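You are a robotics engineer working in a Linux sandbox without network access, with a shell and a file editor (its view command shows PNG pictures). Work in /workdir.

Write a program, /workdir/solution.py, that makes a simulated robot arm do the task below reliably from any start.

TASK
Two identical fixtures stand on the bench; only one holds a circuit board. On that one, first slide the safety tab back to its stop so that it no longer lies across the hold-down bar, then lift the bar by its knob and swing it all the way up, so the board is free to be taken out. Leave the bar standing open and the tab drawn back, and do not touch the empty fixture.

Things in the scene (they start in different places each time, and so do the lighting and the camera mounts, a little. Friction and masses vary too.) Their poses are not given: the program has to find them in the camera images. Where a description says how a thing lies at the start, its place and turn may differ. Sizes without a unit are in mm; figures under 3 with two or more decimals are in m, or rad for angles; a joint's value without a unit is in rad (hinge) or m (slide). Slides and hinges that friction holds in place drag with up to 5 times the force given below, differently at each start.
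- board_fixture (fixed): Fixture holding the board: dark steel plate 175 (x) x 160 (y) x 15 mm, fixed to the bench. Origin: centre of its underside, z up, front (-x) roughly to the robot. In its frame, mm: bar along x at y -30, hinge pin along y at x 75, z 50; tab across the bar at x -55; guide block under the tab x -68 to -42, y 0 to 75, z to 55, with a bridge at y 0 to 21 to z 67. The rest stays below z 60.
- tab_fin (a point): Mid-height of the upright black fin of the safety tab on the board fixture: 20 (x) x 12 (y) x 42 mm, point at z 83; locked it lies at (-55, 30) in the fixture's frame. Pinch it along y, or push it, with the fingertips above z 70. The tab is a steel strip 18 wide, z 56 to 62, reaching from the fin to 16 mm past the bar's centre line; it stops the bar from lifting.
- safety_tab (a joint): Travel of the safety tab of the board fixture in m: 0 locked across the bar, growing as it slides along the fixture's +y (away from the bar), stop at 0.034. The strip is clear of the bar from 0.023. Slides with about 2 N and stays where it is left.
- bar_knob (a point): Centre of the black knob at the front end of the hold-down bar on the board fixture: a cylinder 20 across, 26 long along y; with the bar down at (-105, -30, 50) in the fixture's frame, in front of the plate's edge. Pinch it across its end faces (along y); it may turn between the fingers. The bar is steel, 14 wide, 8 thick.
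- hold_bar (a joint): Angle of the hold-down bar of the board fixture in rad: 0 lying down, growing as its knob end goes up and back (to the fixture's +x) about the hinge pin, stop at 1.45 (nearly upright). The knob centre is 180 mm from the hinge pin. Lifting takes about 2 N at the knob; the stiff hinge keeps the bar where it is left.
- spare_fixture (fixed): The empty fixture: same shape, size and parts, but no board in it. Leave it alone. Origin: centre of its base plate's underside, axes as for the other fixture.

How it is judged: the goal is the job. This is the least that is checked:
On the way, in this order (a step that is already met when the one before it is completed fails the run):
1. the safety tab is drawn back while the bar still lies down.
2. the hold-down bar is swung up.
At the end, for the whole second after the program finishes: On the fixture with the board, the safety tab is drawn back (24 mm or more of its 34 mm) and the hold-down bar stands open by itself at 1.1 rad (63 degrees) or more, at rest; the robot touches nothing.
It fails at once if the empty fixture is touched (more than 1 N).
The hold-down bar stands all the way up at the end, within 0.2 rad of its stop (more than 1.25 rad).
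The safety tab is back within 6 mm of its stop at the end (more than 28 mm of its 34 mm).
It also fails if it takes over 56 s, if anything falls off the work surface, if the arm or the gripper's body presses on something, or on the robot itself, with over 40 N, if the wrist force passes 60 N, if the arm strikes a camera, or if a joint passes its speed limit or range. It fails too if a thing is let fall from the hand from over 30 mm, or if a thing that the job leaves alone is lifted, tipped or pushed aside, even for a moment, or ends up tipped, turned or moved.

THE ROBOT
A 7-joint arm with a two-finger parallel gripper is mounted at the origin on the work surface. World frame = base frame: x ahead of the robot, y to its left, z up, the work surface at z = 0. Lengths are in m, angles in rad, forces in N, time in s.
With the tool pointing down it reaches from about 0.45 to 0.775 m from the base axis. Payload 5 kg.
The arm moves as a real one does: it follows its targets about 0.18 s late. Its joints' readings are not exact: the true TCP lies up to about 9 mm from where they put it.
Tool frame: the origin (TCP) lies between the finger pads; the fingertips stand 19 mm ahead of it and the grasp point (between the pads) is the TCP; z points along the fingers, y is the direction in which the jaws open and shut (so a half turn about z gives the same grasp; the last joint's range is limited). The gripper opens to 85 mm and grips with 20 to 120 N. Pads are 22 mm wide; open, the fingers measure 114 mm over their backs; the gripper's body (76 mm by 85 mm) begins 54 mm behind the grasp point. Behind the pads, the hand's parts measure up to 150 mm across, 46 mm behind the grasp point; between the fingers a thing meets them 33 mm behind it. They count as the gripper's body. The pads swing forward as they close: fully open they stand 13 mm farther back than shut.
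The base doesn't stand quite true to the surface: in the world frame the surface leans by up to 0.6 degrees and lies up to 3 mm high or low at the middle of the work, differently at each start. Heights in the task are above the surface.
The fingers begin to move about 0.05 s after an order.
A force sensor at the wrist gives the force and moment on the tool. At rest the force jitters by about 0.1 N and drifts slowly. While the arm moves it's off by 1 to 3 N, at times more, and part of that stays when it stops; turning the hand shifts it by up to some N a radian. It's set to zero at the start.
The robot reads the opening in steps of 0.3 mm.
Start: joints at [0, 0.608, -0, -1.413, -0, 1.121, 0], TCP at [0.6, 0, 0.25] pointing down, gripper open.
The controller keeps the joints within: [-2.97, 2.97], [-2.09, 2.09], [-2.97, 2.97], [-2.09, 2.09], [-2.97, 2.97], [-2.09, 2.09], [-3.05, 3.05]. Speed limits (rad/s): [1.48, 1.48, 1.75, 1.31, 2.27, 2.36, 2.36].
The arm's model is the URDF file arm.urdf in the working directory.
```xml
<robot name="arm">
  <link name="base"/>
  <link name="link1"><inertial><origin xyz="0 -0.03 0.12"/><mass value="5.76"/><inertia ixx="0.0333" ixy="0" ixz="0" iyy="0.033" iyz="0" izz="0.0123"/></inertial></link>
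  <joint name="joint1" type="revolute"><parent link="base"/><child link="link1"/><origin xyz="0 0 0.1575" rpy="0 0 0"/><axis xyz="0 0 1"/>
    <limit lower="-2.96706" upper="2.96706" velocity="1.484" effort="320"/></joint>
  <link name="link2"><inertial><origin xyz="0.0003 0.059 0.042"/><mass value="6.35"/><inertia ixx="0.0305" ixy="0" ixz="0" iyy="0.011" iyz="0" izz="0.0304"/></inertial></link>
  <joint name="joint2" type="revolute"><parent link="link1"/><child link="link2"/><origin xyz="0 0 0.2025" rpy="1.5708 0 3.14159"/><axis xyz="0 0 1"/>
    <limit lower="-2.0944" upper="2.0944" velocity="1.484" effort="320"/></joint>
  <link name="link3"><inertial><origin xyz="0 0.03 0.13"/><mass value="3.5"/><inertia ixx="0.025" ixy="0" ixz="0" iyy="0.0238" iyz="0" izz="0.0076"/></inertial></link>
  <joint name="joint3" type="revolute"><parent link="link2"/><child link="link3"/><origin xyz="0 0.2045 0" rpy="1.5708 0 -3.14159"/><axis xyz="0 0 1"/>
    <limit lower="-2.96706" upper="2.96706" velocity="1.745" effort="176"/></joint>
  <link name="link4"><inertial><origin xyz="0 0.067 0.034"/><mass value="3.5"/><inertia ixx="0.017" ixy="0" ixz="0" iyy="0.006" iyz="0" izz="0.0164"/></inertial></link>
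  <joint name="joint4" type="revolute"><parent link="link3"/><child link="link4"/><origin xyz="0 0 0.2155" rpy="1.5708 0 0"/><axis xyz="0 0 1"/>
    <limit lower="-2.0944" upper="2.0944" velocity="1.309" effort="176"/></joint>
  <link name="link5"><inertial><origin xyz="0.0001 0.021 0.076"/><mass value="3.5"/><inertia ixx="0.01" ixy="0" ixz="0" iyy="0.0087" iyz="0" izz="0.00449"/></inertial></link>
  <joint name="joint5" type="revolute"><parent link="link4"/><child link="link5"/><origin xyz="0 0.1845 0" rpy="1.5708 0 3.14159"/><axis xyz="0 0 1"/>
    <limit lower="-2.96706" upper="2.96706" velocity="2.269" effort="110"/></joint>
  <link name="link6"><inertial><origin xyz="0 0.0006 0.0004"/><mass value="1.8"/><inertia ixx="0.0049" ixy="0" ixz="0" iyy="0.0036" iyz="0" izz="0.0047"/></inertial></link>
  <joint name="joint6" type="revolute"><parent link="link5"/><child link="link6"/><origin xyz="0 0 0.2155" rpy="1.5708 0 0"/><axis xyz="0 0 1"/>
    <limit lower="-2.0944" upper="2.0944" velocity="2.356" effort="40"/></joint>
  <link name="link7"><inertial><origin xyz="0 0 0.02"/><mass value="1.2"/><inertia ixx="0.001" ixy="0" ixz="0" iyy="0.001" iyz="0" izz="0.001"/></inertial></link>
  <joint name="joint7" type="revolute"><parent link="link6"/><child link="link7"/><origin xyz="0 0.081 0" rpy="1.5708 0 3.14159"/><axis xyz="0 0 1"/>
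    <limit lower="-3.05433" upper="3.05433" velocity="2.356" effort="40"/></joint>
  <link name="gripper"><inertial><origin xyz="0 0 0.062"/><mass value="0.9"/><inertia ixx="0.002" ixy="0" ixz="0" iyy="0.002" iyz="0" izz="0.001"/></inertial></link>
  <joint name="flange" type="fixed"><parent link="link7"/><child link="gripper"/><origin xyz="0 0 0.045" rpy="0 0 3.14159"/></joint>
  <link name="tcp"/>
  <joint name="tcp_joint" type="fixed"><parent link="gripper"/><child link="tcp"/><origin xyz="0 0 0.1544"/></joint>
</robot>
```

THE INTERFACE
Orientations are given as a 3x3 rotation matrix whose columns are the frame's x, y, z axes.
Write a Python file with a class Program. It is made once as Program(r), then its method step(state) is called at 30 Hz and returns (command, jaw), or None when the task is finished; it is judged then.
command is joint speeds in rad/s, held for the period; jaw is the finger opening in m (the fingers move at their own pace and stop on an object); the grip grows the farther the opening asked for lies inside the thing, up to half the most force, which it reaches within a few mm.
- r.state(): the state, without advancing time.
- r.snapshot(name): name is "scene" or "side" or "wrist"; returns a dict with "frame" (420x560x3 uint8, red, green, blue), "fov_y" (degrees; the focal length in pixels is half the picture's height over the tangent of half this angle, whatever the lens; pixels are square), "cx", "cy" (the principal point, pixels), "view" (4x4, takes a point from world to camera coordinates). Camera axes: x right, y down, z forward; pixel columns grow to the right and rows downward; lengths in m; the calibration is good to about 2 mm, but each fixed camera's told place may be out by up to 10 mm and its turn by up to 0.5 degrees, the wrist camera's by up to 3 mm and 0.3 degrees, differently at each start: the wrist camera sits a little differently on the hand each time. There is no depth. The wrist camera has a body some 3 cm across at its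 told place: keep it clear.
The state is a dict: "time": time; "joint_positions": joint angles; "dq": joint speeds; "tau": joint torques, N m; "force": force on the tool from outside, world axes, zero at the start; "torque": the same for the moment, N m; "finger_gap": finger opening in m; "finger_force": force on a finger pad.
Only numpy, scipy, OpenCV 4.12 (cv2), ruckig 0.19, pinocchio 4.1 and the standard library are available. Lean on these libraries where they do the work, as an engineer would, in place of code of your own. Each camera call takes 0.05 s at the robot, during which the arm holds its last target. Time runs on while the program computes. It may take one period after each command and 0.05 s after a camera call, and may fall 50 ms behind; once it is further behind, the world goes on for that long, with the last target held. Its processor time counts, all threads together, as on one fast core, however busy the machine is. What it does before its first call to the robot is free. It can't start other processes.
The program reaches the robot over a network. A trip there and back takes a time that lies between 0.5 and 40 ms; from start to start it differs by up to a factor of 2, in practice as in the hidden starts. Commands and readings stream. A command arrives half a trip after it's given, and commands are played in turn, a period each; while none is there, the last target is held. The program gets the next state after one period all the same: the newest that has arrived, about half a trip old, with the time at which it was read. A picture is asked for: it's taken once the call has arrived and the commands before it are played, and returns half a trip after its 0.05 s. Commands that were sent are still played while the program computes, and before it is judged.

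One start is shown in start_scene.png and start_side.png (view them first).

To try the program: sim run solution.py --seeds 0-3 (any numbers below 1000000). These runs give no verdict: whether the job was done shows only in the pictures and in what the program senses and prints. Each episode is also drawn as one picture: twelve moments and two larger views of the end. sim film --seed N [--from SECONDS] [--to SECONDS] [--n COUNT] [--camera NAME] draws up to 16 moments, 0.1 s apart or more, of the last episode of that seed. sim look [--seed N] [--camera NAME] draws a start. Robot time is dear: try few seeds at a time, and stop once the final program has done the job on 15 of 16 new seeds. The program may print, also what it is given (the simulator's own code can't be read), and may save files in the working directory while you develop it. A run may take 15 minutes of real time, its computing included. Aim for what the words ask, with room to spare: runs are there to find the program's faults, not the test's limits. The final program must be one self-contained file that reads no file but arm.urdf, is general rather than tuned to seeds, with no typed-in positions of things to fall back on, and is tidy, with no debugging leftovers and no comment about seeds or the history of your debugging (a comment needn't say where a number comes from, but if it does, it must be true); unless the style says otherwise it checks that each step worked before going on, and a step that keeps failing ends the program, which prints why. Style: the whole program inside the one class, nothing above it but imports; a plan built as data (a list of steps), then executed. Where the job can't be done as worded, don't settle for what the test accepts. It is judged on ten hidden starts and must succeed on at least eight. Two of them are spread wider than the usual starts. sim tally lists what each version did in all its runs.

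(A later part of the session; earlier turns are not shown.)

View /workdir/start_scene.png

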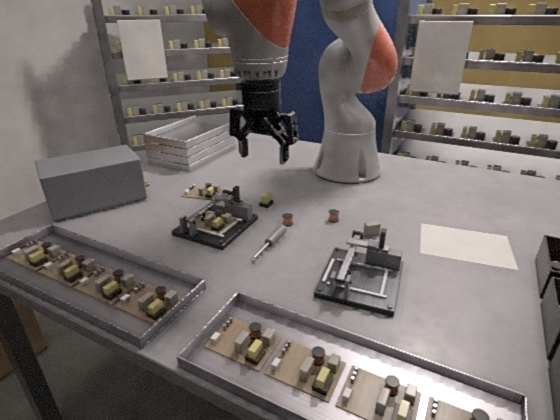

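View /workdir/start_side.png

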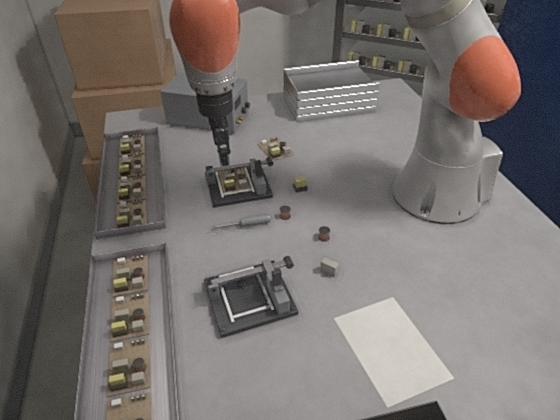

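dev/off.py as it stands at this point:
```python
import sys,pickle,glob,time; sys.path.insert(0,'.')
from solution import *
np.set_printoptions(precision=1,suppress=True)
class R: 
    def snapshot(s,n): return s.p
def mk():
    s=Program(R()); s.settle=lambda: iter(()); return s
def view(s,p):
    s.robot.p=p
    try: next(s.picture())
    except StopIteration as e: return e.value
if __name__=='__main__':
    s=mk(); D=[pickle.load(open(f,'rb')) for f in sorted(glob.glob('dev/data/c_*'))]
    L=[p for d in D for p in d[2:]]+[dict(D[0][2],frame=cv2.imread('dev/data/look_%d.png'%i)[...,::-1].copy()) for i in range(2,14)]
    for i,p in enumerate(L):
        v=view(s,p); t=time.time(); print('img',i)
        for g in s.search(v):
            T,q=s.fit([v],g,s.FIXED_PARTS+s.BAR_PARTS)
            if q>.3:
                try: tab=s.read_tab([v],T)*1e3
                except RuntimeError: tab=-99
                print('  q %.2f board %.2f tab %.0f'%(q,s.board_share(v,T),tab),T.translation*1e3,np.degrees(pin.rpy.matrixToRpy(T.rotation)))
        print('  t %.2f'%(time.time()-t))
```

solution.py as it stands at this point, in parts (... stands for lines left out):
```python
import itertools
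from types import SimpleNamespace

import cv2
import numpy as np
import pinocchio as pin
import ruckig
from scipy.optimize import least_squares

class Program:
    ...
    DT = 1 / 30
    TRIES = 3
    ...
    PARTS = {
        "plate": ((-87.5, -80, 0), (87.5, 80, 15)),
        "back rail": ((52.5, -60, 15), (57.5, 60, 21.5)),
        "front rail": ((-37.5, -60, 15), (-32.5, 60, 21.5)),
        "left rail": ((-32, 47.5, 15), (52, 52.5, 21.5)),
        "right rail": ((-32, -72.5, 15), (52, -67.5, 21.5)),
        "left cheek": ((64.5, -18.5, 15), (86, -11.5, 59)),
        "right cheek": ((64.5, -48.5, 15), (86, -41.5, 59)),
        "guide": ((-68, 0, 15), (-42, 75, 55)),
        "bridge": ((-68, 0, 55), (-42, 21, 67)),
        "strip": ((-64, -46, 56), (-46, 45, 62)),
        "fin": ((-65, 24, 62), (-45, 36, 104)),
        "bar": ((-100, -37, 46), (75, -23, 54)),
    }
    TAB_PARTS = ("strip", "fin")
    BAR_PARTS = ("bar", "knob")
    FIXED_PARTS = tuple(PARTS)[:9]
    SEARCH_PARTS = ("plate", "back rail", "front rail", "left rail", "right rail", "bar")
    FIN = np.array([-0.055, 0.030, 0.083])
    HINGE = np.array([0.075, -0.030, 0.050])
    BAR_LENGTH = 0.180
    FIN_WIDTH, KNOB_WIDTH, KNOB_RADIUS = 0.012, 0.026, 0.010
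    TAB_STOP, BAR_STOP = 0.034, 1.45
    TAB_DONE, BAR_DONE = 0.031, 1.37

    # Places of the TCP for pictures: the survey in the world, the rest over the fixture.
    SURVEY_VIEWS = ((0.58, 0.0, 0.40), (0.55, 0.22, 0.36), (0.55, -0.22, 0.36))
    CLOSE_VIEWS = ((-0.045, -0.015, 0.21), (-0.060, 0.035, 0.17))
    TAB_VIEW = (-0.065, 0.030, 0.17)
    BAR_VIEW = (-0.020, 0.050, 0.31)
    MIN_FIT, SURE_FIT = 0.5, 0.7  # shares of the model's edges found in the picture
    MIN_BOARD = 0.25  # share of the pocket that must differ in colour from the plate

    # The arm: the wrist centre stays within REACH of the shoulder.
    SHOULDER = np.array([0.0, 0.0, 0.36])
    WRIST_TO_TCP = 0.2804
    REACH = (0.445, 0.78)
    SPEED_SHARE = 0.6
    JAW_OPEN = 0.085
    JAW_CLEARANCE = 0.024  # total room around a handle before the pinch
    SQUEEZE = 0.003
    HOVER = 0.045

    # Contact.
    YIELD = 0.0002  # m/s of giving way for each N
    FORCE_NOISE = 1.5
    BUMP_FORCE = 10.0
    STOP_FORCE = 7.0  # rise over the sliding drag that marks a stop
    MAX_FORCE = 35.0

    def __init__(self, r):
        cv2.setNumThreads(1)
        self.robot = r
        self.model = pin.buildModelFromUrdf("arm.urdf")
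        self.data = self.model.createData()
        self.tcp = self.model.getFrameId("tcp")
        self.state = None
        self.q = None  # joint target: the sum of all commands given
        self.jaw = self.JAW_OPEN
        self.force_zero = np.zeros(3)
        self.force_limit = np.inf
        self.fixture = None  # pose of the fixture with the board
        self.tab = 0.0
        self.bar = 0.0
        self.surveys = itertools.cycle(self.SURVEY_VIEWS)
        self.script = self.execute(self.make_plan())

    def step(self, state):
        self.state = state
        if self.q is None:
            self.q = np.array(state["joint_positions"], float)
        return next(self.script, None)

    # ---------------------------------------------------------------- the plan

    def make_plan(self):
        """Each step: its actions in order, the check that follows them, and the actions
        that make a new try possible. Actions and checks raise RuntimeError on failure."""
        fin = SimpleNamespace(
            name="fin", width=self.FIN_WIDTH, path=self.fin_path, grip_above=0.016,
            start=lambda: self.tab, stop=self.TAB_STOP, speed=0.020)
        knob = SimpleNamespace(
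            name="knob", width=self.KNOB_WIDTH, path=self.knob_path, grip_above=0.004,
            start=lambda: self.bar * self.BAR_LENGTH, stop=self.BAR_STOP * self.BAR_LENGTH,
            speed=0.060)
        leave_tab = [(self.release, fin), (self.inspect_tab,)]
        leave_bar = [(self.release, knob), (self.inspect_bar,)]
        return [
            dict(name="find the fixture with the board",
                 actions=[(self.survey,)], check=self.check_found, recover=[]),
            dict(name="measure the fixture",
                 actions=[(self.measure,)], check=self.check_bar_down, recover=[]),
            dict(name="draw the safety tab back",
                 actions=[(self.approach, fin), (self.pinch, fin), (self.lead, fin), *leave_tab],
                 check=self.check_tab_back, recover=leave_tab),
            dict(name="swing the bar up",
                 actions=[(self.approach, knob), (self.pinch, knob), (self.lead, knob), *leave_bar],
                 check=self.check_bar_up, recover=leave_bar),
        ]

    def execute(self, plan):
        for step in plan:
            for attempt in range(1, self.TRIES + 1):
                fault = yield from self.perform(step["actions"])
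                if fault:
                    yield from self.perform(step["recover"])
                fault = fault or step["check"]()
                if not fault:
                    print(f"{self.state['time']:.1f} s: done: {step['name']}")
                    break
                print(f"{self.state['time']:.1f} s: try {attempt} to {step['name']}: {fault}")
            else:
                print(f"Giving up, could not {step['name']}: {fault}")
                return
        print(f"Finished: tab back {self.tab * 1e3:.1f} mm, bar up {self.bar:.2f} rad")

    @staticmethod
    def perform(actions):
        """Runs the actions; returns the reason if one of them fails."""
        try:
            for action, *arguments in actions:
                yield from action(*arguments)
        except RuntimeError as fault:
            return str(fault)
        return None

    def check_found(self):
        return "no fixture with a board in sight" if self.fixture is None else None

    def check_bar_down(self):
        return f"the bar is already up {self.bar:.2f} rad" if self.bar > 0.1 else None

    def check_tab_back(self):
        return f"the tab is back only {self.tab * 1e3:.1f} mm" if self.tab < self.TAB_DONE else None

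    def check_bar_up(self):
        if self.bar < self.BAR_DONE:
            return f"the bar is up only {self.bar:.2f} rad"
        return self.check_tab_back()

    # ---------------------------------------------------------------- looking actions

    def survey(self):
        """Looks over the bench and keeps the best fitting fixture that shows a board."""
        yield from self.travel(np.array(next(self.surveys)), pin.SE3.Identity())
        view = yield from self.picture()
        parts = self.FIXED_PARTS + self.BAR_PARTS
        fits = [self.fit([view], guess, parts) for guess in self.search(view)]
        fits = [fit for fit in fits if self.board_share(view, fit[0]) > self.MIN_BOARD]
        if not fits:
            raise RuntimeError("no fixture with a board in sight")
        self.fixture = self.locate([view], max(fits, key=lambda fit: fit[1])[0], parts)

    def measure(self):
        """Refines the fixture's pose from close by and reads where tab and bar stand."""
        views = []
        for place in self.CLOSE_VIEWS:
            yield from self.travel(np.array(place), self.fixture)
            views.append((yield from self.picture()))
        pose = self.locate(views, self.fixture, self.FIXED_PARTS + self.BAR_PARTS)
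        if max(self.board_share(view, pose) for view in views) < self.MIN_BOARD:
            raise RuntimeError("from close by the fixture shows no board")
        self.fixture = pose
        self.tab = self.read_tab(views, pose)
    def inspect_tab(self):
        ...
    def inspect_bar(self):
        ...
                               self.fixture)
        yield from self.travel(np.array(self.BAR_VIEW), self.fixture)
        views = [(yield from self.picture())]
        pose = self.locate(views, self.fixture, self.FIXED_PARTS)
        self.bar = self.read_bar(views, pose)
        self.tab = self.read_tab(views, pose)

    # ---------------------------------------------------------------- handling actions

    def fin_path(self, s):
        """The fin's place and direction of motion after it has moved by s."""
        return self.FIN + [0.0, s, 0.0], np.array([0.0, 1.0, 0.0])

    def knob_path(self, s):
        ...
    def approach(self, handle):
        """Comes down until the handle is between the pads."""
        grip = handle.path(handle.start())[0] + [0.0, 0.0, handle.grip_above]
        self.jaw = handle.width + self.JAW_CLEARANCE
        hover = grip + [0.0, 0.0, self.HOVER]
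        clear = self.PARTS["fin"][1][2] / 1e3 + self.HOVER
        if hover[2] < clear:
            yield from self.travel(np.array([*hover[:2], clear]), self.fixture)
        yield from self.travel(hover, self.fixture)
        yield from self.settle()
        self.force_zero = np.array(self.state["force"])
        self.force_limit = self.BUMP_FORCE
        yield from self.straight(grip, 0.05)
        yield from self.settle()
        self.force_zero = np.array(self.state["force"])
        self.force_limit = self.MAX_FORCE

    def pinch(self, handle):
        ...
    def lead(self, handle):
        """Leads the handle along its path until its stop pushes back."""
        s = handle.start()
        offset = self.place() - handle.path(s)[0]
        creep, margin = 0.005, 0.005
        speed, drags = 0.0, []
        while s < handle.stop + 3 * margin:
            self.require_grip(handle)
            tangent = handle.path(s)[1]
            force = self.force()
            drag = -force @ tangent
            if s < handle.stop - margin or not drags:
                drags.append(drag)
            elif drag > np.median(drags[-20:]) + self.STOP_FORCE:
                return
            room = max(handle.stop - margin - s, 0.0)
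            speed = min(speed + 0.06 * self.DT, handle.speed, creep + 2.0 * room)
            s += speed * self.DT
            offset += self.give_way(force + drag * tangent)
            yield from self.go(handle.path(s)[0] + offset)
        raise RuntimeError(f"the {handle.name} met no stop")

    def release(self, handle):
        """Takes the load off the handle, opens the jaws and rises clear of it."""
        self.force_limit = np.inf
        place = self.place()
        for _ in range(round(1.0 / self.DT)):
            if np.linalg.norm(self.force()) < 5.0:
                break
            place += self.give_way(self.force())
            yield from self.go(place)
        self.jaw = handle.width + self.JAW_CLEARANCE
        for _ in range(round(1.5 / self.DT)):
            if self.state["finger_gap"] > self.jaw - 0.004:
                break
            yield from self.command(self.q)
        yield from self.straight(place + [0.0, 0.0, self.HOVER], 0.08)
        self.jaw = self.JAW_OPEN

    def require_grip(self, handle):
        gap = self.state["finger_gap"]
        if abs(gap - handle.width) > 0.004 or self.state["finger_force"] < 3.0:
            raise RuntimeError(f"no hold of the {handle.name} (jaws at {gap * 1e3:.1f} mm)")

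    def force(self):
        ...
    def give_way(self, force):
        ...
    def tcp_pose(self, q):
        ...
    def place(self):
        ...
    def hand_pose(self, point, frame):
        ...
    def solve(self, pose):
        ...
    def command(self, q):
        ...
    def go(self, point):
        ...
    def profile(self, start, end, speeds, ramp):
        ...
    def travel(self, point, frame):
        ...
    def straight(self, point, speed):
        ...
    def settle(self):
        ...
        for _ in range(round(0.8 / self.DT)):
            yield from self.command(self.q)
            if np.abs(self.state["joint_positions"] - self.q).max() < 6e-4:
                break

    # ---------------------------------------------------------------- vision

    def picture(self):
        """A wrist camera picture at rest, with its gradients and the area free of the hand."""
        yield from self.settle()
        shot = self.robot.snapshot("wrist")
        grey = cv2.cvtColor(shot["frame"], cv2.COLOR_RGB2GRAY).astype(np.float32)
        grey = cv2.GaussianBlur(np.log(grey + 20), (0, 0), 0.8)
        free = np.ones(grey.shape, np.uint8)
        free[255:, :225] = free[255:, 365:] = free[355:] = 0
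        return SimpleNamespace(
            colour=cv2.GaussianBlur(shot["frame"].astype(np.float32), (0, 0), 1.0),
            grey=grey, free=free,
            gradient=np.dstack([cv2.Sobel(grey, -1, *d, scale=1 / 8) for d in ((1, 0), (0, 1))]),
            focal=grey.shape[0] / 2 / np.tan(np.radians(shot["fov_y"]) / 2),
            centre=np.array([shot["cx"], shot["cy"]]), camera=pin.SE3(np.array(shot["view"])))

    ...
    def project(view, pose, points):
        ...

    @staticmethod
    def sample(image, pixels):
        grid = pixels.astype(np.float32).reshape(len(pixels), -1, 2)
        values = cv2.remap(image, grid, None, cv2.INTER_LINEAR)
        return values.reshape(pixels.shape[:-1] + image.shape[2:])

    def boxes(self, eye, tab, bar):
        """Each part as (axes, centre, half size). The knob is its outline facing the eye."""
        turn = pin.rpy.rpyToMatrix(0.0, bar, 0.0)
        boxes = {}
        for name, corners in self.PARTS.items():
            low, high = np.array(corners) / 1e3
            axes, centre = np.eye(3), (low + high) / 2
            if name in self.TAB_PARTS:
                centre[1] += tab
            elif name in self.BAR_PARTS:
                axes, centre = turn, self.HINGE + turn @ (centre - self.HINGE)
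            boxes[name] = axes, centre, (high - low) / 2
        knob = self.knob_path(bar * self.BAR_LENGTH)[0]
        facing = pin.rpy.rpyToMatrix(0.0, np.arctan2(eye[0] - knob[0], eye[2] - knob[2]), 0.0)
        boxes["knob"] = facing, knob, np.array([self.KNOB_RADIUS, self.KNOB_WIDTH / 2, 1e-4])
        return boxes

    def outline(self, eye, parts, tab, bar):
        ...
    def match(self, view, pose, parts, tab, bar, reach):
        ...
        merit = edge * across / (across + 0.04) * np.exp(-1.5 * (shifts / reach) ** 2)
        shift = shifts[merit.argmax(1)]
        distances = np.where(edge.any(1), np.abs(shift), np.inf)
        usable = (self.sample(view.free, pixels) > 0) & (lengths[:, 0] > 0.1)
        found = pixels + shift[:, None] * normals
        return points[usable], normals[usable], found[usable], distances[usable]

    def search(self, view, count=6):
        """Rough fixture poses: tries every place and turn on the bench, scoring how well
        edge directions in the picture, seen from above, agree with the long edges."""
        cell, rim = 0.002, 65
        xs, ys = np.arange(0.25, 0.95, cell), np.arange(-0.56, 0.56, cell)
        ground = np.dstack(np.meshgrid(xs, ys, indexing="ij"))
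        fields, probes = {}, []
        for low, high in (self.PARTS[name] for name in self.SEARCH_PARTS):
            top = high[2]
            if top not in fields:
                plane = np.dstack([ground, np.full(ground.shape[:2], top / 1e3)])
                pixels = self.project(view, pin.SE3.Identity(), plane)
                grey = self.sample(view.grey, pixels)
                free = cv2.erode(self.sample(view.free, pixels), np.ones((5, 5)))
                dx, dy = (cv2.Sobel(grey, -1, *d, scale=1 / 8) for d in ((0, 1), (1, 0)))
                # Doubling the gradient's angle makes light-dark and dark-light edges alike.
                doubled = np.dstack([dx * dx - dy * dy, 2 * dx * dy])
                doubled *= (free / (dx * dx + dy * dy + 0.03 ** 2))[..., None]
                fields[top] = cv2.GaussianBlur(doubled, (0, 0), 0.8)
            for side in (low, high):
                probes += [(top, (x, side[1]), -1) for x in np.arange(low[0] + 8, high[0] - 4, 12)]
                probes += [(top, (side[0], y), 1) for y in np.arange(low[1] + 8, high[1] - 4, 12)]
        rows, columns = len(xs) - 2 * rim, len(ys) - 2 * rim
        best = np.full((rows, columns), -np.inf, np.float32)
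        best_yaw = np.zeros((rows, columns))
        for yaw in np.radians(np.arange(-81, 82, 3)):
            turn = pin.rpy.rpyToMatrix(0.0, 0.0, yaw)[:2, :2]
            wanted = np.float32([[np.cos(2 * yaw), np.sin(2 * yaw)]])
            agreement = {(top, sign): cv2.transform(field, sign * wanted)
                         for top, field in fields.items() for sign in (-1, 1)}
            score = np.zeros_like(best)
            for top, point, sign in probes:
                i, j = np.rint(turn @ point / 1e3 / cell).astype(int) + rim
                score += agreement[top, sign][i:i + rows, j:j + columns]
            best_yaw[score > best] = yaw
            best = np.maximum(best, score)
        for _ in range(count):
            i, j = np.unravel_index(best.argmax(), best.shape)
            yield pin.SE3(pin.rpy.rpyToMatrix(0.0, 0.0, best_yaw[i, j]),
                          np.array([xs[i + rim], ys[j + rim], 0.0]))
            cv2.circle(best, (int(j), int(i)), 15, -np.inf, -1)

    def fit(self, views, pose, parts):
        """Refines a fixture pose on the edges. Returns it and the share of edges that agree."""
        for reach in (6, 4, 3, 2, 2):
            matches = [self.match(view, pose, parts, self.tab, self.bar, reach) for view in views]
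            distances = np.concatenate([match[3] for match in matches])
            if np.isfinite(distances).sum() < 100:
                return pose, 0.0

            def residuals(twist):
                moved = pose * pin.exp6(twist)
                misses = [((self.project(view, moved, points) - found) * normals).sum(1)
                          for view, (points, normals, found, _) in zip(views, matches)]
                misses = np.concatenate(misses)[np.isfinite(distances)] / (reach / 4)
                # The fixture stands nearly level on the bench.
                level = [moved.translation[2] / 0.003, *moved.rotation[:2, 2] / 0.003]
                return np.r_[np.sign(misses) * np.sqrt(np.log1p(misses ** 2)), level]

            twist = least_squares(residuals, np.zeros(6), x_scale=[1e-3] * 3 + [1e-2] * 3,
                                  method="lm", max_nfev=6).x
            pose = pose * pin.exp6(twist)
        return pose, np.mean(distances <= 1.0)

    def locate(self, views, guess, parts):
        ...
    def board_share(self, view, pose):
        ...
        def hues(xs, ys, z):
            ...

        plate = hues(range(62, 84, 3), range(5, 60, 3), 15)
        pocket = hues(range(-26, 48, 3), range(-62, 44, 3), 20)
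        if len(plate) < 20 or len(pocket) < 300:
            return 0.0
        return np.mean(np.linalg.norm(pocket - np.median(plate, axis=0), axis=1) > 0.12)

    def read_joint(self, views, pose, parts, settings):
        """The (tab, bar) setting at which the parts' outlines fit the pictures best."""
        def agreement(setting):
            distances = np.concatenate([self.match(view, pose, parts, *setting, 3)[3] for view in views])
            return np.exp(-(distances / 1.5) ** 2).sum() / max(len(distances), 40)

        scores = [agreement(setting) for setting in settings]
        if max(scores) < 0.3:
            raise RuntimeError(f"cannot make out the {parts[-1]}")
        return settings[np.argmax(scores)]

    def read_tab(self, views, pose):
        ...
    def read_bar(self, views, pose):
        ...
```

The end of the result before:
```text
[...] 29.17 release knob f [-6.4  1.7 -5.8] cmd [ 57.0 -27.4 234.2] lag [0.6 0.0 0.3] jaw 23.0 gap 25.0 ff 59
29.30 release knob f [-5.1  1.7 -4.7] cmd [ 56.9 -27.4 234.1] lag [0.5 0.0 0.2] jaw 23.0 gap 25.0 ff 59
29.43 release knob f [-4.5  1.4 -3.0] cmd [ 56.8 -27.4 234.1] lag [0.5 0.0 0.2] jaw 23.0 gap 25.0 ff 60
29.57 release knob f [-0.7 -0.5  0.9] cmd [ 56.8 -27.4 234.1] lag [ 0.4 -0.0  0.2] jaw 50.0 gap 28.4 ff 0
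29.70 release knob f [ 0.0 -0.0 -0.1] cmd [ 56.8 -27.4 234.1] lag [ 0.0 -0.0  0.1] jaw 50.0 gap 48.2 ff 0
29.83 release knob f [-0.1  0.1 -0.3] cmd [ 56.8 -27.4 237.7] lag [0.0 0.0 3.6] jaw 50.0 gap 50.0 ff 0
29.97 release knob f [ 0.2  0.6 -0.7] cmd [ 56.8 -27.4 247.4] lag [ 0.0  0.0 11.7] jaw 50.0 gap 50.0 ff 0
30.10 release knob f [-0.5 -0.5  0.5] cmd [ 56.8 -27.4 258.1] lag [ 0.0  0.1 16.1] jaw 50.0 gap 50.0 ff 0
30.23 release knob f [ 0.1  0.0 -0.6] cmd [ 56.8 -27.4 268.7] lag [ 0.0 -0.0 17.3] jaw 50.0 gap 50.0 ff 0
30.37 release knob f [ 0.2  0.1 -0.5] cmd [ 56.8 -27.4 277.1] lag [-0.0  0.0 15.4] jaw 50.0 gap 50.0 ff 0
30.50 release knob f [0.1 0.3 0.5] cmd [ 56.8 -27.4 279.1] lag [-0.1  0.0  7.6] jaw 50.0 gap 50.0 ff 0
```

```bash
cd /workdir; cat > dev/prof.py <<'EOF'
import sys; sys.path.insert(0,'dev')
from off import *
np.set_printoptions(precision=2,suppress=True,linewidth=250)
def prof(s,V,T,parts,S):
    o=[]
    for st in S:
        d=np.concatenate([s.match(v,T,parts,*st,3)[3] for v in V]); o.append(np.exp(-(d/1.5)**2).sum()/max(len(d),40))
    return np.array(o)
def draw(s,v,T,tab,bar,k=3,size=260):
    P,D=s.outline((v.camera*T).inverse().translation,s.FIXED_PARTS+s.TAB_PARTS+s.BAR_PARTS,tab,bar); u=s.project(v,T,P)
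    o=((u.min(0)+u.max(0))/2).round()-size/2
    im=cv2.warpAffine(v.colour[...,::-1].astype(np.uint8),np.float32([[k,0,-o[0]*k],[0,k,-o[1]*k]]),(size*k,size*k),flags=cv2.INTER_CUBIC)
    for p in (u-o)*k: cv2.circle(im,(int(round(p[0])),int(round(p[1]))),1,(0,0,255),-1)
    return im
ims=[]
for f in sys.argv[1:]:
    L=pickle.load(open(f,'rb')); s=mk(); V=[view(s,p) for p in L['shots']]; T=pin.SE3(L['fix']); print(f,len(V))
    ts=np.arange(-2,37)/1e3; an=np.arange(0,1.5,.0125); row=[]
    for vv,bar in((V[1:3],0),(V[3:4],0),(V[-1:],1.45)):
        s.bar=bar; T2,q=s.fit(vv,T,s.FIXED_PARTS+(s.BAR_PARTS if not bar else ()))
        p=prof(s,vv,T2,s.TAB_PARTS,[(t,bar) for t in ts]); j=p.argmax(); print('  q %.2f tab %.0f best %.2f other %.2f'%(q,ts[j]*1e3,p[j],p[np.abs(ts-ts[j])>.004].max()),end='')
        row.append(draw(s,vv[-1],T2,ts[j],bar,2.5 if 0 else 2,300))
    p=prof(s,vv,T2,s.BAR_PARTS,[(.034,a) for a in an]); j=p.argmax(); print(' | bar %.2f best %.2f other %.2f'%(an[j],p[j],p[np.abs(an-an[j])>.05].max()))
    ims.append(np.hstack(row))
cv2.imwrite('dev/o.png',np.vstack(ims[:3]))
EOF
python3 dev/prof.py dev/data/r_*
```

View /workdir/dev/o.png

```text
dev/data/r_1799213617929.pkl 5
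  q 0.79 tab 5 best 0.50 other 0.30  q 0.72 tab 35 best 0.51 other 0.42  q 0.78 tab 34 best 0.59 other 0.40 | bar 1.46 best 0.34 other 0.21
dev/data/r_1799213619761.pkl 5
  q 0.81 tab 0 best 0.46 other 0.36  q 0.78 tab 35 best 0.51 other 0.38  q 0.82 tab 33 best 0.61 other 0.42 | bar 1.45 best 0.37 other 0.21
```

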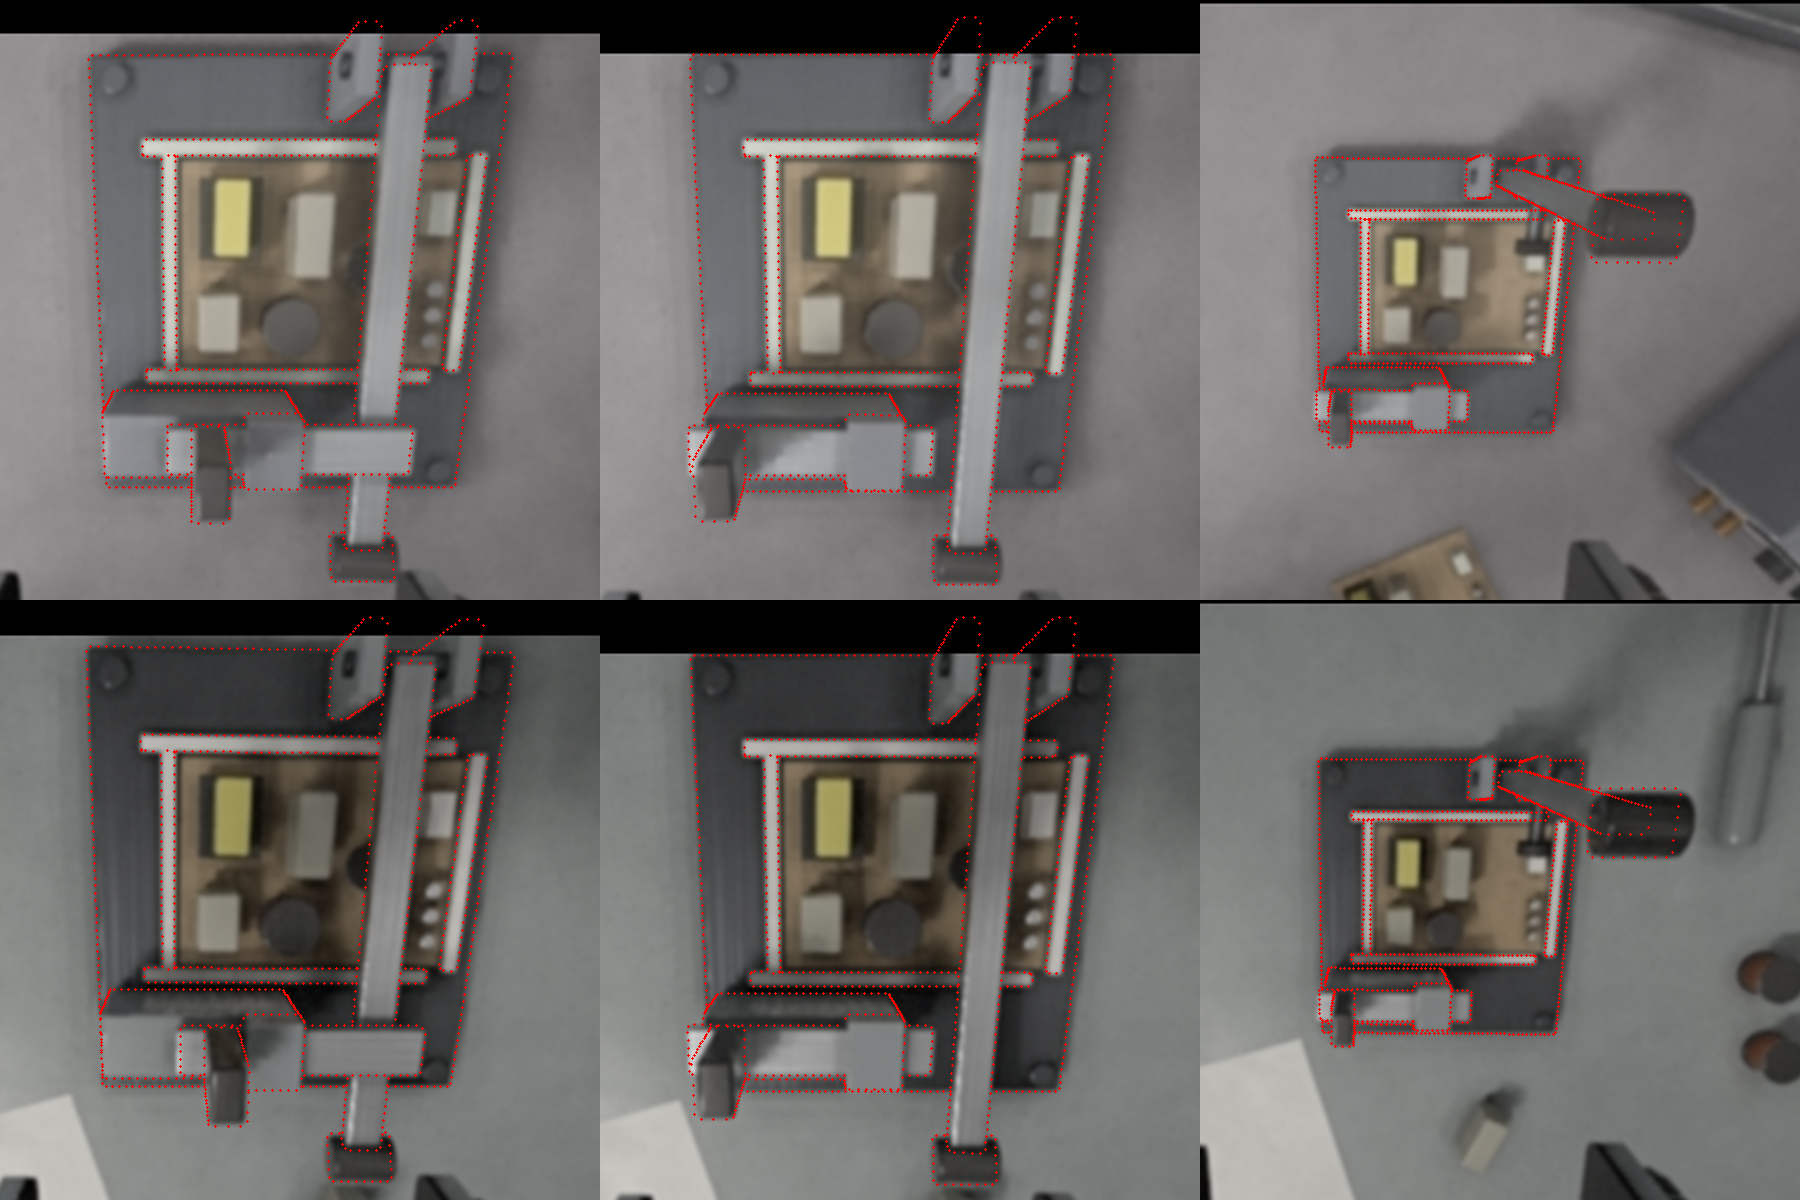

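```bash
cd /workdir; python3 - <<'EOF'
s=open('solution.py').read()
def between(a,b,new):
    global s
    i=s.index(a); j=s.index(b,i); s=s[:i]+new+s[j:]
def rep(a,b):
    global s
    assert s.count(a)==1,a; s=s.replace(a,b)
rep("import itertools\n","import itertools\nfrom collections import deque\n")
rep("    TRIES = 3\n","    TRIES = 3\n    LAST_RETRY = 40.0  # a try begun later would not end in the time allowed\n")
rep("((-0.045, -0.015, 0.21), (-0.060, 0.035, 0.17))","((-0.045, -0.015, 0.21), (-0.050, 0.030, 0.18))")
rep("TAB_VIEW = (-0.065, 0.030, 0.17)","TAB_VIEW = (-0.055, 0.040, 0.18)")
rep("BAR_VIEW = (-0.020, 0.050, 0.31)","BAR_VIEW = (-0.020, 0.055, 0.31)")
rep("    STOP_FORCE = 7.0","    MAX_DRAG = 14.0\n    STOP_FORCE = 7.0")
rep('''        self.tab = 0.0
        self.bar = 0.0
''','''        # The two handles; "moved" and "stop" are distances along the handle's path.
        self.fin = SimpleNamespace(
            name="fin", path=self.fin_path, moved=0.0, stop=self.TAB_STOP,
            width=self.FIN_WIDTH, grip_above=0.016, speed=0.020)
        self.knob = SimpleNamespace(
            name="knob", path=self.knob_path, moved=0.0, stop=self.BAR_STOP * self.BAR_LENGTH,
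            width=self.KNOB_WIDTH, grip_above=0.004, speed=0.060)
''')
between("    def make_plan(self):","    # ---------------------------------------------------------------- handling",'''    def make_plan(self):
        """The steps, each with three lists of (action, arguments...): the work, how to get
        clear whether or not the work went well, and the check that decides on a new try."""
        fin, knob = self.fin, self.knob
        return [
            dict(name="find the fixture with the board",
                 work=[(self.survey,)],
                 clear=[],
                 check=[(self.check_fixture,)]),
            dict(name="draw the safety tab back",
                 work=[(self.approach, fin), (self.pinch, fin), (self.lead, fin)],
                 clear=[(self.release, fin)],
                 check=[(self.check_tab,)]),
            dict(name="swing the bar up",
                 work=[(self.approach, knob), (self.pinch, knob), (self.lead, knob)],
                 clear=[(self.release, knob), (self.rise_over_bar,)],
                 check=[(self.check_bar,)]),
        ]

    def execute(self, plan):
        for step in plan:
            for attempt in itertools.count(1):
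                for phase in ("work", "clear", "check"):
                    fault = yield from self.perform(step[phase])
                    if fault:
                        print(f"{self.state['time']:.1f} s: {step['name']}, try {attempt}: {fault}")
                if not fault:
                    print(f"{self.state['time']:.1f} s: {step['name']}: done")
                    break
                if attempt == self.TRIES or self.state["time"] > self.LAST_RETRY:
                    print(f"Giving up, could not {step['name']}: {fault}")
                    return
        print(f"Finished: tab back {self.fin.moved * 1e3:.0f} mm, "
              f"bar up {self.knob.moved / self.BAR_LENGTH:.2f} rad")

    @staticmethod
    def perform(actions):
        """Runs the actions in turn; returns the reason if one of them fails."""
        try:
            for action, *arguments in actions:
                yield from action(*arguments)
        except RuntimeError as fault:
            return str(fault)
        return None

    # ---------------------------------------------------------------- looking actions

    def survey(self):
        """Looks over the bench and keeps the best fitting fixture that shows a board."""
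        self.fixture = None
        view = yield from self.look(next(self.surveys), pin.SE3.Identity())
        parts = self.FIXED_PARTS + self.BAR_PARTS
        fits = [self.fit([view], guess, parts) for guess in self.search(view)]
        fits = [fit for fit in fits if self.board_share(view, fit[0]) > self.MIN_BOARD]
        if fits:
            self.fixture = self.locate([view], max(fits, key=lambda fit: fit[1])[0], parts)

    def check_fixture(self):
        """Confirms the board from close by, refines the pose and reads where the tab lies."""
        if self.fixture is None:
            raise RuntimeError("no fixture with a board in sight")
        views = []
        for place in self.CLOSE_VIEWS:
            views.append((yield from self.look(place, self.fixture)))
        self.fixture = self.locate(views, self.fixture, self.FIXED_PARTS + self.BAR_PARTS)
        if max(self.board_share(view, self.fixture) for view in views) < self.MIN_BOARD:
            raise RuntimeError("from close by the fixture shows no board")
        self.fin.moved = self.read_tab(views, self.fixture)

    def check_tab(self):
        views = [(yield from self.look(self.TAB_VIEW, self.fixture))]
        pose = self.locate(views, self.fixture, self.FIXED_PARTS + self.BAR_PARTS)
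        self.fin.moved = self.read_tab(views, pose)
        if self.fin.moved < self.TAB_DONE:
            raise RuntimeError(f"the tab is back only {self.fin.moved * 1e3:.0f} mm")

    def check_bar(self):
        views = [(yield from self.look(self.BAR_VIEW, self.fixture))]
        self.knob.moved = self.read_bar(views, self.locate(views, self.fixture, self.FIXED_PARTS))
        angle = self.knob.moved / self.BAR_LENGTH
        if angle < self.BAR_DONE:
            raise RuntimeError(f"the bar is up only {angle:.2f} rad")

''')
rep("handle.path(handle.start())[0]","handle.path(handle.moved)[0]")
between("        s = handle.start()","    def release",'''        s = handle.moved
        offset = self.place() - handle.path(s)[0]
        creep, margin = 0.005, 0.005
        speed, drags = 0.0, deque([self.MAX_DRAG] * 30, maxlen=30)
        while s < handle.stop + 3 * margin:
            self.require_grip(handle)
            handle.moved = min(s, handle.stop)
            tangent = handle.path(s)[1]
            force = self.force()
            drag = -force @ tangent
            room = max(handle.stop - margin - s, 0.0)
            if drag > (self.MAX_DRAG if room else np.median(drags)) + self.STOP_FORCE:
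                return
            if room:
                drags.append(drag)
            speed = min(speed + 0.06 * self.DT, handle.speed, creep + 2.0 * room)
            s += speed * self.DT
            offset += self.give_way(force + drag * tangent)
            yield from self.go(handle.path(s)[0] + offset)
        raise RuntimeError(f"the {handle.name} met no stop")

''')
rep('''    def require_grip(''','''    def rise_over_bar(self):
        """Goes up until the fingertips pass over the bar at any angle."""
        place = self.place()
        safe = self.HINGE[2] + self.BAR_LENGTH + self.HOVER
        if place[2] < safe:
            yield from self.travel(np.array([*place[:2], safe]), self.fixture)

    def require_grip(''')
rep('''    def picture(self):
        """A wrist camera picture at rest, with its gradients and the area free of the hand."""
        yield from self.settle()
''','''    def look(self, place, frame):
        """A wrist camera picture from a place, with its gradients and the area free of the hand."""
        yield from self.travel(np.array(place), frame)
        yield from self.settle()
''')
between("    def boxes(self","    def search(",'''    def solid(self, name, tab, bar):
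        """A part as a convex prism along y, with the fin moved by tab and the knob by bar:
        its cross section's corners (x, z) counterclockwise, and its two ends in y."""
        if name == "knob":
            turns = np.linspace(0.0, 2 * np.pi, 16, endpoint=False)
            centre = self.knob_path(0.0)[0]
            corners = centre[::2] + self.KNOB_RADIUS * np.c_[np.cos(turns), np.sin(turns)]
            ends = centre[1] + np.array([-0.5, 0.5]) * self.KNOB_WIDTH
        else:
            (x0, y0, z0), (x1, y1, z1) = np.array(self.PARTS[name]) / 1e3
            corners, ends = np.array([(x0, z0), (x1, z0), (x1, z1), (x0, z1)]), np.array([y0, y1])
        if name in self.TAB_PARTS:
            ends = ends + tab
        elif name in self.BAR_PARTS:
            turn = pin.rpy.rpyToMatrix(0.0, bar / self.BAR_LENGTH, 0.0)[::2, ::2]
            corners = self.HINGE[::2] + (corners - self.HINGE[::2]) @ turn.T
        return corners, ends

    def outline(self, eye, parts, tab, bar):
        """Points on the parts' outlines that the eye can see, and the outlines' directions."""
        edges, faces = [], []
        for name in (*self.PARTS, "knob"):
            corners, ends = self.solid(name, tab, bar)
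            near, far = (np.insert(corners, 1, y, axis=1) for y in ends)
            sides = np.cross([0.0, 1.0, 0.0], near - np.roll(near, -1, axis=0))
            normals = np.vstack([sides, [0.0, -1.0, 0.0], [0.0, 1.0, 0.0]])
            levels = (normals * np.vstack([near, near[0], far[0]])).sum(1)
            faces.append((normals, levels))
            if name in parts:
                # An edge is on the outline if the eye sees just one of its two faces.
                *seen, near_seen, far_seen = normals @ eye > levels
                for i in range(len(corners)):
                    edges += [(near[i - 1], near[i])] * int(seen[i - 1] != near_seen)
                    edges += [(far[i - 1], far[i])] * int(seen[i - 1] != far_seen)
                    edges += [(near[i], far[i])] * int(seen[i - 1] != seen[i])
        starts, finishes = np.array(edges).transpose(1, 0, 2)
        lengths = np.linalg.norm(finishes - starts, axis=1)
        counts = np.maximum(lengths // 0.003, 1).astype(int)
        edge = np.repeat(np.arange(len(edges)), counts)
        shares = np.concatenate([(np.arange(count) + 0.5) / count for count in counts])
        spans = (finishes - starts)[edge]
        points = starts[edge] + shares[:, None] * spans
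        hidden = np.zeros(len(points), bool)
        for normals, levels in faces:
            slopes = (eye - points) @ normals.T + 1e-15
            crossings = (levels - points @ normals.T) / slopes
            enter = np.where(slopes < 0, crossings, 1e-3).max(1)
            leave = np.where(slopes > 0, crossings, 1.0).min(1)
            hidden |= leave > np.maximum(enter, 1e-3)
        return points[~hidden], (spans / lengths[edge, None])[~hidden]

    def match(self, view, pose, parts, tab, bar, reach):
        """Pairs outline points with picture edges up to reach pixels away; the distance is
        infinite where there is no edge."""
        eye = (view.camera * pose).inverse().translation
        points, directions = self.outline(eye, parts, tab, bar)
        points, directions = np.vstack([points, eye / 2]), np.vstack([directions, np.zeros(3)])
        pixels = self.project(view, pose, points)
        tangents = self.project(view, pose, points + 1e-3 * directions) - pixels
        lengths = np.linalg.norm(tangents, axis=1) + 1e-9
        tangents /= lengths[:, None]
        normals = tangents[:, ::-1] * [-1.0, 1.0]
        shifts = np.arange(-reach, reach + 0.01, 0.25)
        gradients = self.sample(view.gradient, pixels[:, None] + shifts[:, None] * normals[:, None])
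        across = np.abs(np.einsum("ijk,ik->ij", gradients, normals))
        along = np.abs(np.einsum("ijk,ik->ij", gradients, tangents))
        edge = (across > 0.015) & (across > 2 * along)
        edge[:, 1:-1] &= (across[:, 1:-1] >= across[:, :-2]) & (across[:, 1:-1] > across[:, 2:])
        edge[:, [0, -1]] = False
        merit = edge * across / (across + 0.04) * np.exp(-1.5 * (shifts / reach) ** 2)
        shift = shifts[merit.argmax(1)]
        usable = (self.sample(view.free, pixels) > 0) & (lengths > 0.1)
        return SimpleNamespace(
            points=points[usable], directions=directions[usable], lengths=lengths[usable],
            normals=normals[usable], found=(pixels + shift[:, None] * normals)[usable],
            distances=np.where(edge.any(1), np.abs(shift), np.inf)[usable])

''')
rep("        points, directions = np.vstack([points, eye / 2]), np.vstack([directions, np.zeros(3)])\n","")
rep('''            matches = [self.match(view, pose, parts, self.tab, self.bar, reach) for view in views]
            distances = np.concatenate([match[3] for match in matches])''','''            matches = [self.match(view, pose, parts, self.fin.moved, self.knob.moved, reach)
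                       for view in views]
            distances = np.concatenate([match.distances for match in matches])''')
rep('''[((self.project(view, moved, points) - found) * normals).sum(1)
                          for view, (points, normals, found, _) in zip(views, matches)]''','''[((self.project(view, moved, match.points) - match.found) * match.normals).sum(1)
                          for view, match in zip(views, matches)]''')
s=s[:s.index("    def read_joint")]+'''    def agreement(self, views, pose, parts, tab, bar):
        """How much of the moving parts' outline lies on picture edges, from 0 to 1. Edges
        along y count little: they stay in place as the tab slides."""
        matches = [self.match(view, pose, parts, tab, bar, 4) for view in views]
        weights = np.concatenate([match.lengths for match in matches])
        if parts == self.TAB_PARTS:
            weights *= 1.0 - np.concatenate([match.directions[:, 1] for match in matches]) ** 2
        distances = np.concatenate([match.distances for match in matches])
        return weights @ np.exp(-(distances / 2.0) ** 2) / max(weights.sum(), 20.0)

    def read_tab(self, views, pose):
        """How far the fin has moved."""
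        travels = np.arange(-0.002, self.fin.stop + 0.0025, 0.001)
        scores = [self.agreement(views, pose, self.TAB_PARTS, s, self.knob.moved) for s in travels]
        return self.best_reading(self.fin, travels, scores)

    def read_bar(self, views, pose):
        """How far the knob has moved on its arc."""
        travels = np.arange(0.0, self.knob.stop + 0.008, 0.002)
        scores = [self.agreement(views, pose, self.BAR_PARTS, self.fin.moved, s) for s in travels]
        return self.best_reading(self.knob, travels, scores)

    def best_reading(self, handle, travels, scores):
        if max(scores) < self.MIN_READING:
            raise RuntimeError(f"cannot make out the {handle.name}")
        return np.clip(travels[np.argmax(scores)], 0.0, handle.stop)
'''
rep("    MIN_BOARD =","    MIN_READING = 0.3  # the same for the tab or the bar alone\n    MIN_BOARD =")
open('solution.py','w').write(s)
EOF
sed -i 's/s.settle=lambda: iter(()); return s/s.settle=lambda: iter(()); s.travel=lambda *a: iter(()); return s/; s/next(s.picture())/next(s.look((0,0,0),None))/' dev/off.py
python3 - <<'EOF'
s=open('/workdir/dev/prof.py').read()
i=s.index('def prof'); j=s.index('def draw')
s=s[:i]+"def prof(s,V,T,parts,S): return np.array([s.agreement(V,T,parts,a,b*.18) for a,b in S])\n"+s[j:]
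s=s.replace('s.BAR_PARTS,tab,bar)','s.BAR_PARTS,tab,bar*.18)').replace('s.bar=bar;','s.knob.moved=bar*.18;').replace('T2,q=s.fit(vv,T','s.fin.moved=0 if len(vv)>1 else .034; T2,q=s.fit(vv,T')
open('/workdir/dev/prof.py','w').write(s)
EOF
export OMP_NUM_THREADS=1; time python3 dev/prof.py dev/data/r_*; python3 dev/off.py | awk '/img|  t /||$2>0.5'
```

View /workdir/dev/o.png

```text
dev/data/r_1799213617929.pkl 5
  q 0.52 tab 4 best 0.53 other 0.34  q 0.52 tab 24 best 0.44 other 0.41  q 0.62 tab 35 best 0.66 other 0.33 | bar 1.45 best 0.41 other 0.27
dev/data/r_1799213619761.pkl 5
  q 0.50 tab -1 best 0.61 other 0.36  q 0.47 tab 34 best 0.55 other 0.43  q 0.58 tab 33 best 0.61 other 0.44 | bar 1.44 best 0.40 other 0.30
img 0
  t 1.66
img 1
  t 1.44
img 2
  q 0.57 board 0.63 tab -99 [509.7 216.7   3.8] [ 0.5 -0.4 -8.1]
  t 1.56
img 3
  t 1.60
img 4
  q 0.60 board 0.00 tab -99 [532.4 147.3  -4.4] [-0.4  0.3 12.1]
  q 0.63 board 0.74 tab -99 [ 571.6 -282.4   -1.4] [ 0.  -0.3 12.7]
  t 1.72
img 5
  q 0.54 board 0.66 tab 12 [ 573.5 -286.1    1.1] [ 0.5 -0.2 12.7]
  q 0.52 board 0.00 tab 11 [534.1 147.1  -3.2] [-0.3  0.  11.9]
  t 1.64
img 6
  t 1.46
img 7
  q 0.57 board 0.61 tab 3 [ 572.6 -287.8    3.8] [ 0.9  0.  12.7]
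  q 0.79 board 0.00 tab -99 [535.1 144.6  -0.5] [-0.1  0.1 11.6]
  t 1.56
img 8
  q 0.51 board 0.00 tab 0 [ 586.9 -123.4    0.4] [  0.3   0.1 -29.8]
  q 0.54 board 0.61 tab 4 [612.2 247.3   2.2] [-0.3  0.1 -1.3]
  t 1.46
img 9
  q 0.55 board 0.00 tab 0 [635.7 196.1   2.2] [-0.8 -0.  -1.9]
  q 0.53 board 0.63 tab 5 [ 612.6 -142.     2.5] [ 0.3 -0.5 -4.2]
  t 1.46
img 10
  q 0.63 board 0.00 tab -99 [ 561.9 -260.3    4.3] [ -0.1  -0.1 -17.6]
  t 1.44
img 11
  q 0.56 board 0.63 tab 6 [ 598.7 -211.3   -2.9] [0.5 0.1 5.5]
  t 1.77
img 12
  q 0.57 board 0.64 tab -99 [521.7 198.    5.3] [-0.4  0.1 13.9]
  q 0.55 board 0.00 tab 23 [ 578.3 -259.8    2. ] [ -0.1   0.4 -35.7]
  t 1.76
img 13
  q 0.68 board 0.00 tab -99 [535.8  98.    1.5] [  0.   -0.5 -12.9]
  t 1.55
img 14
  q 0.79 board 0.00 tab 8 [ 571.6 -300.8    0.5] [  0.5  -0.1 -20.8]
  t 1.43
img 15
  t 1.44
img 16
  q 0.51 board 0.61 tab 14 [570.6 184.   -3.2] [  0.2   0.2 -16.1]
  q 0.75 board 0.00 tab 0 [ 628.7 -298.1   -0.5] [ 0.  -0.5 -5.2]
  t 1.44
img 17
  t 1.35
img 18
  q 0.88 board 0.89 tab -99 [ 504.8 -288.2   11.7] [ -0.1  -0.1 -10.3]
  t 1.52
img 19
  q 0.53 board 0.00 tab -99 [552.8 226.2  -0.9] [-0.7 -0.3 -3.9]
  t 1.46

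real	0m3.863s
user	0m3.069s
sys	0m0.182s
```

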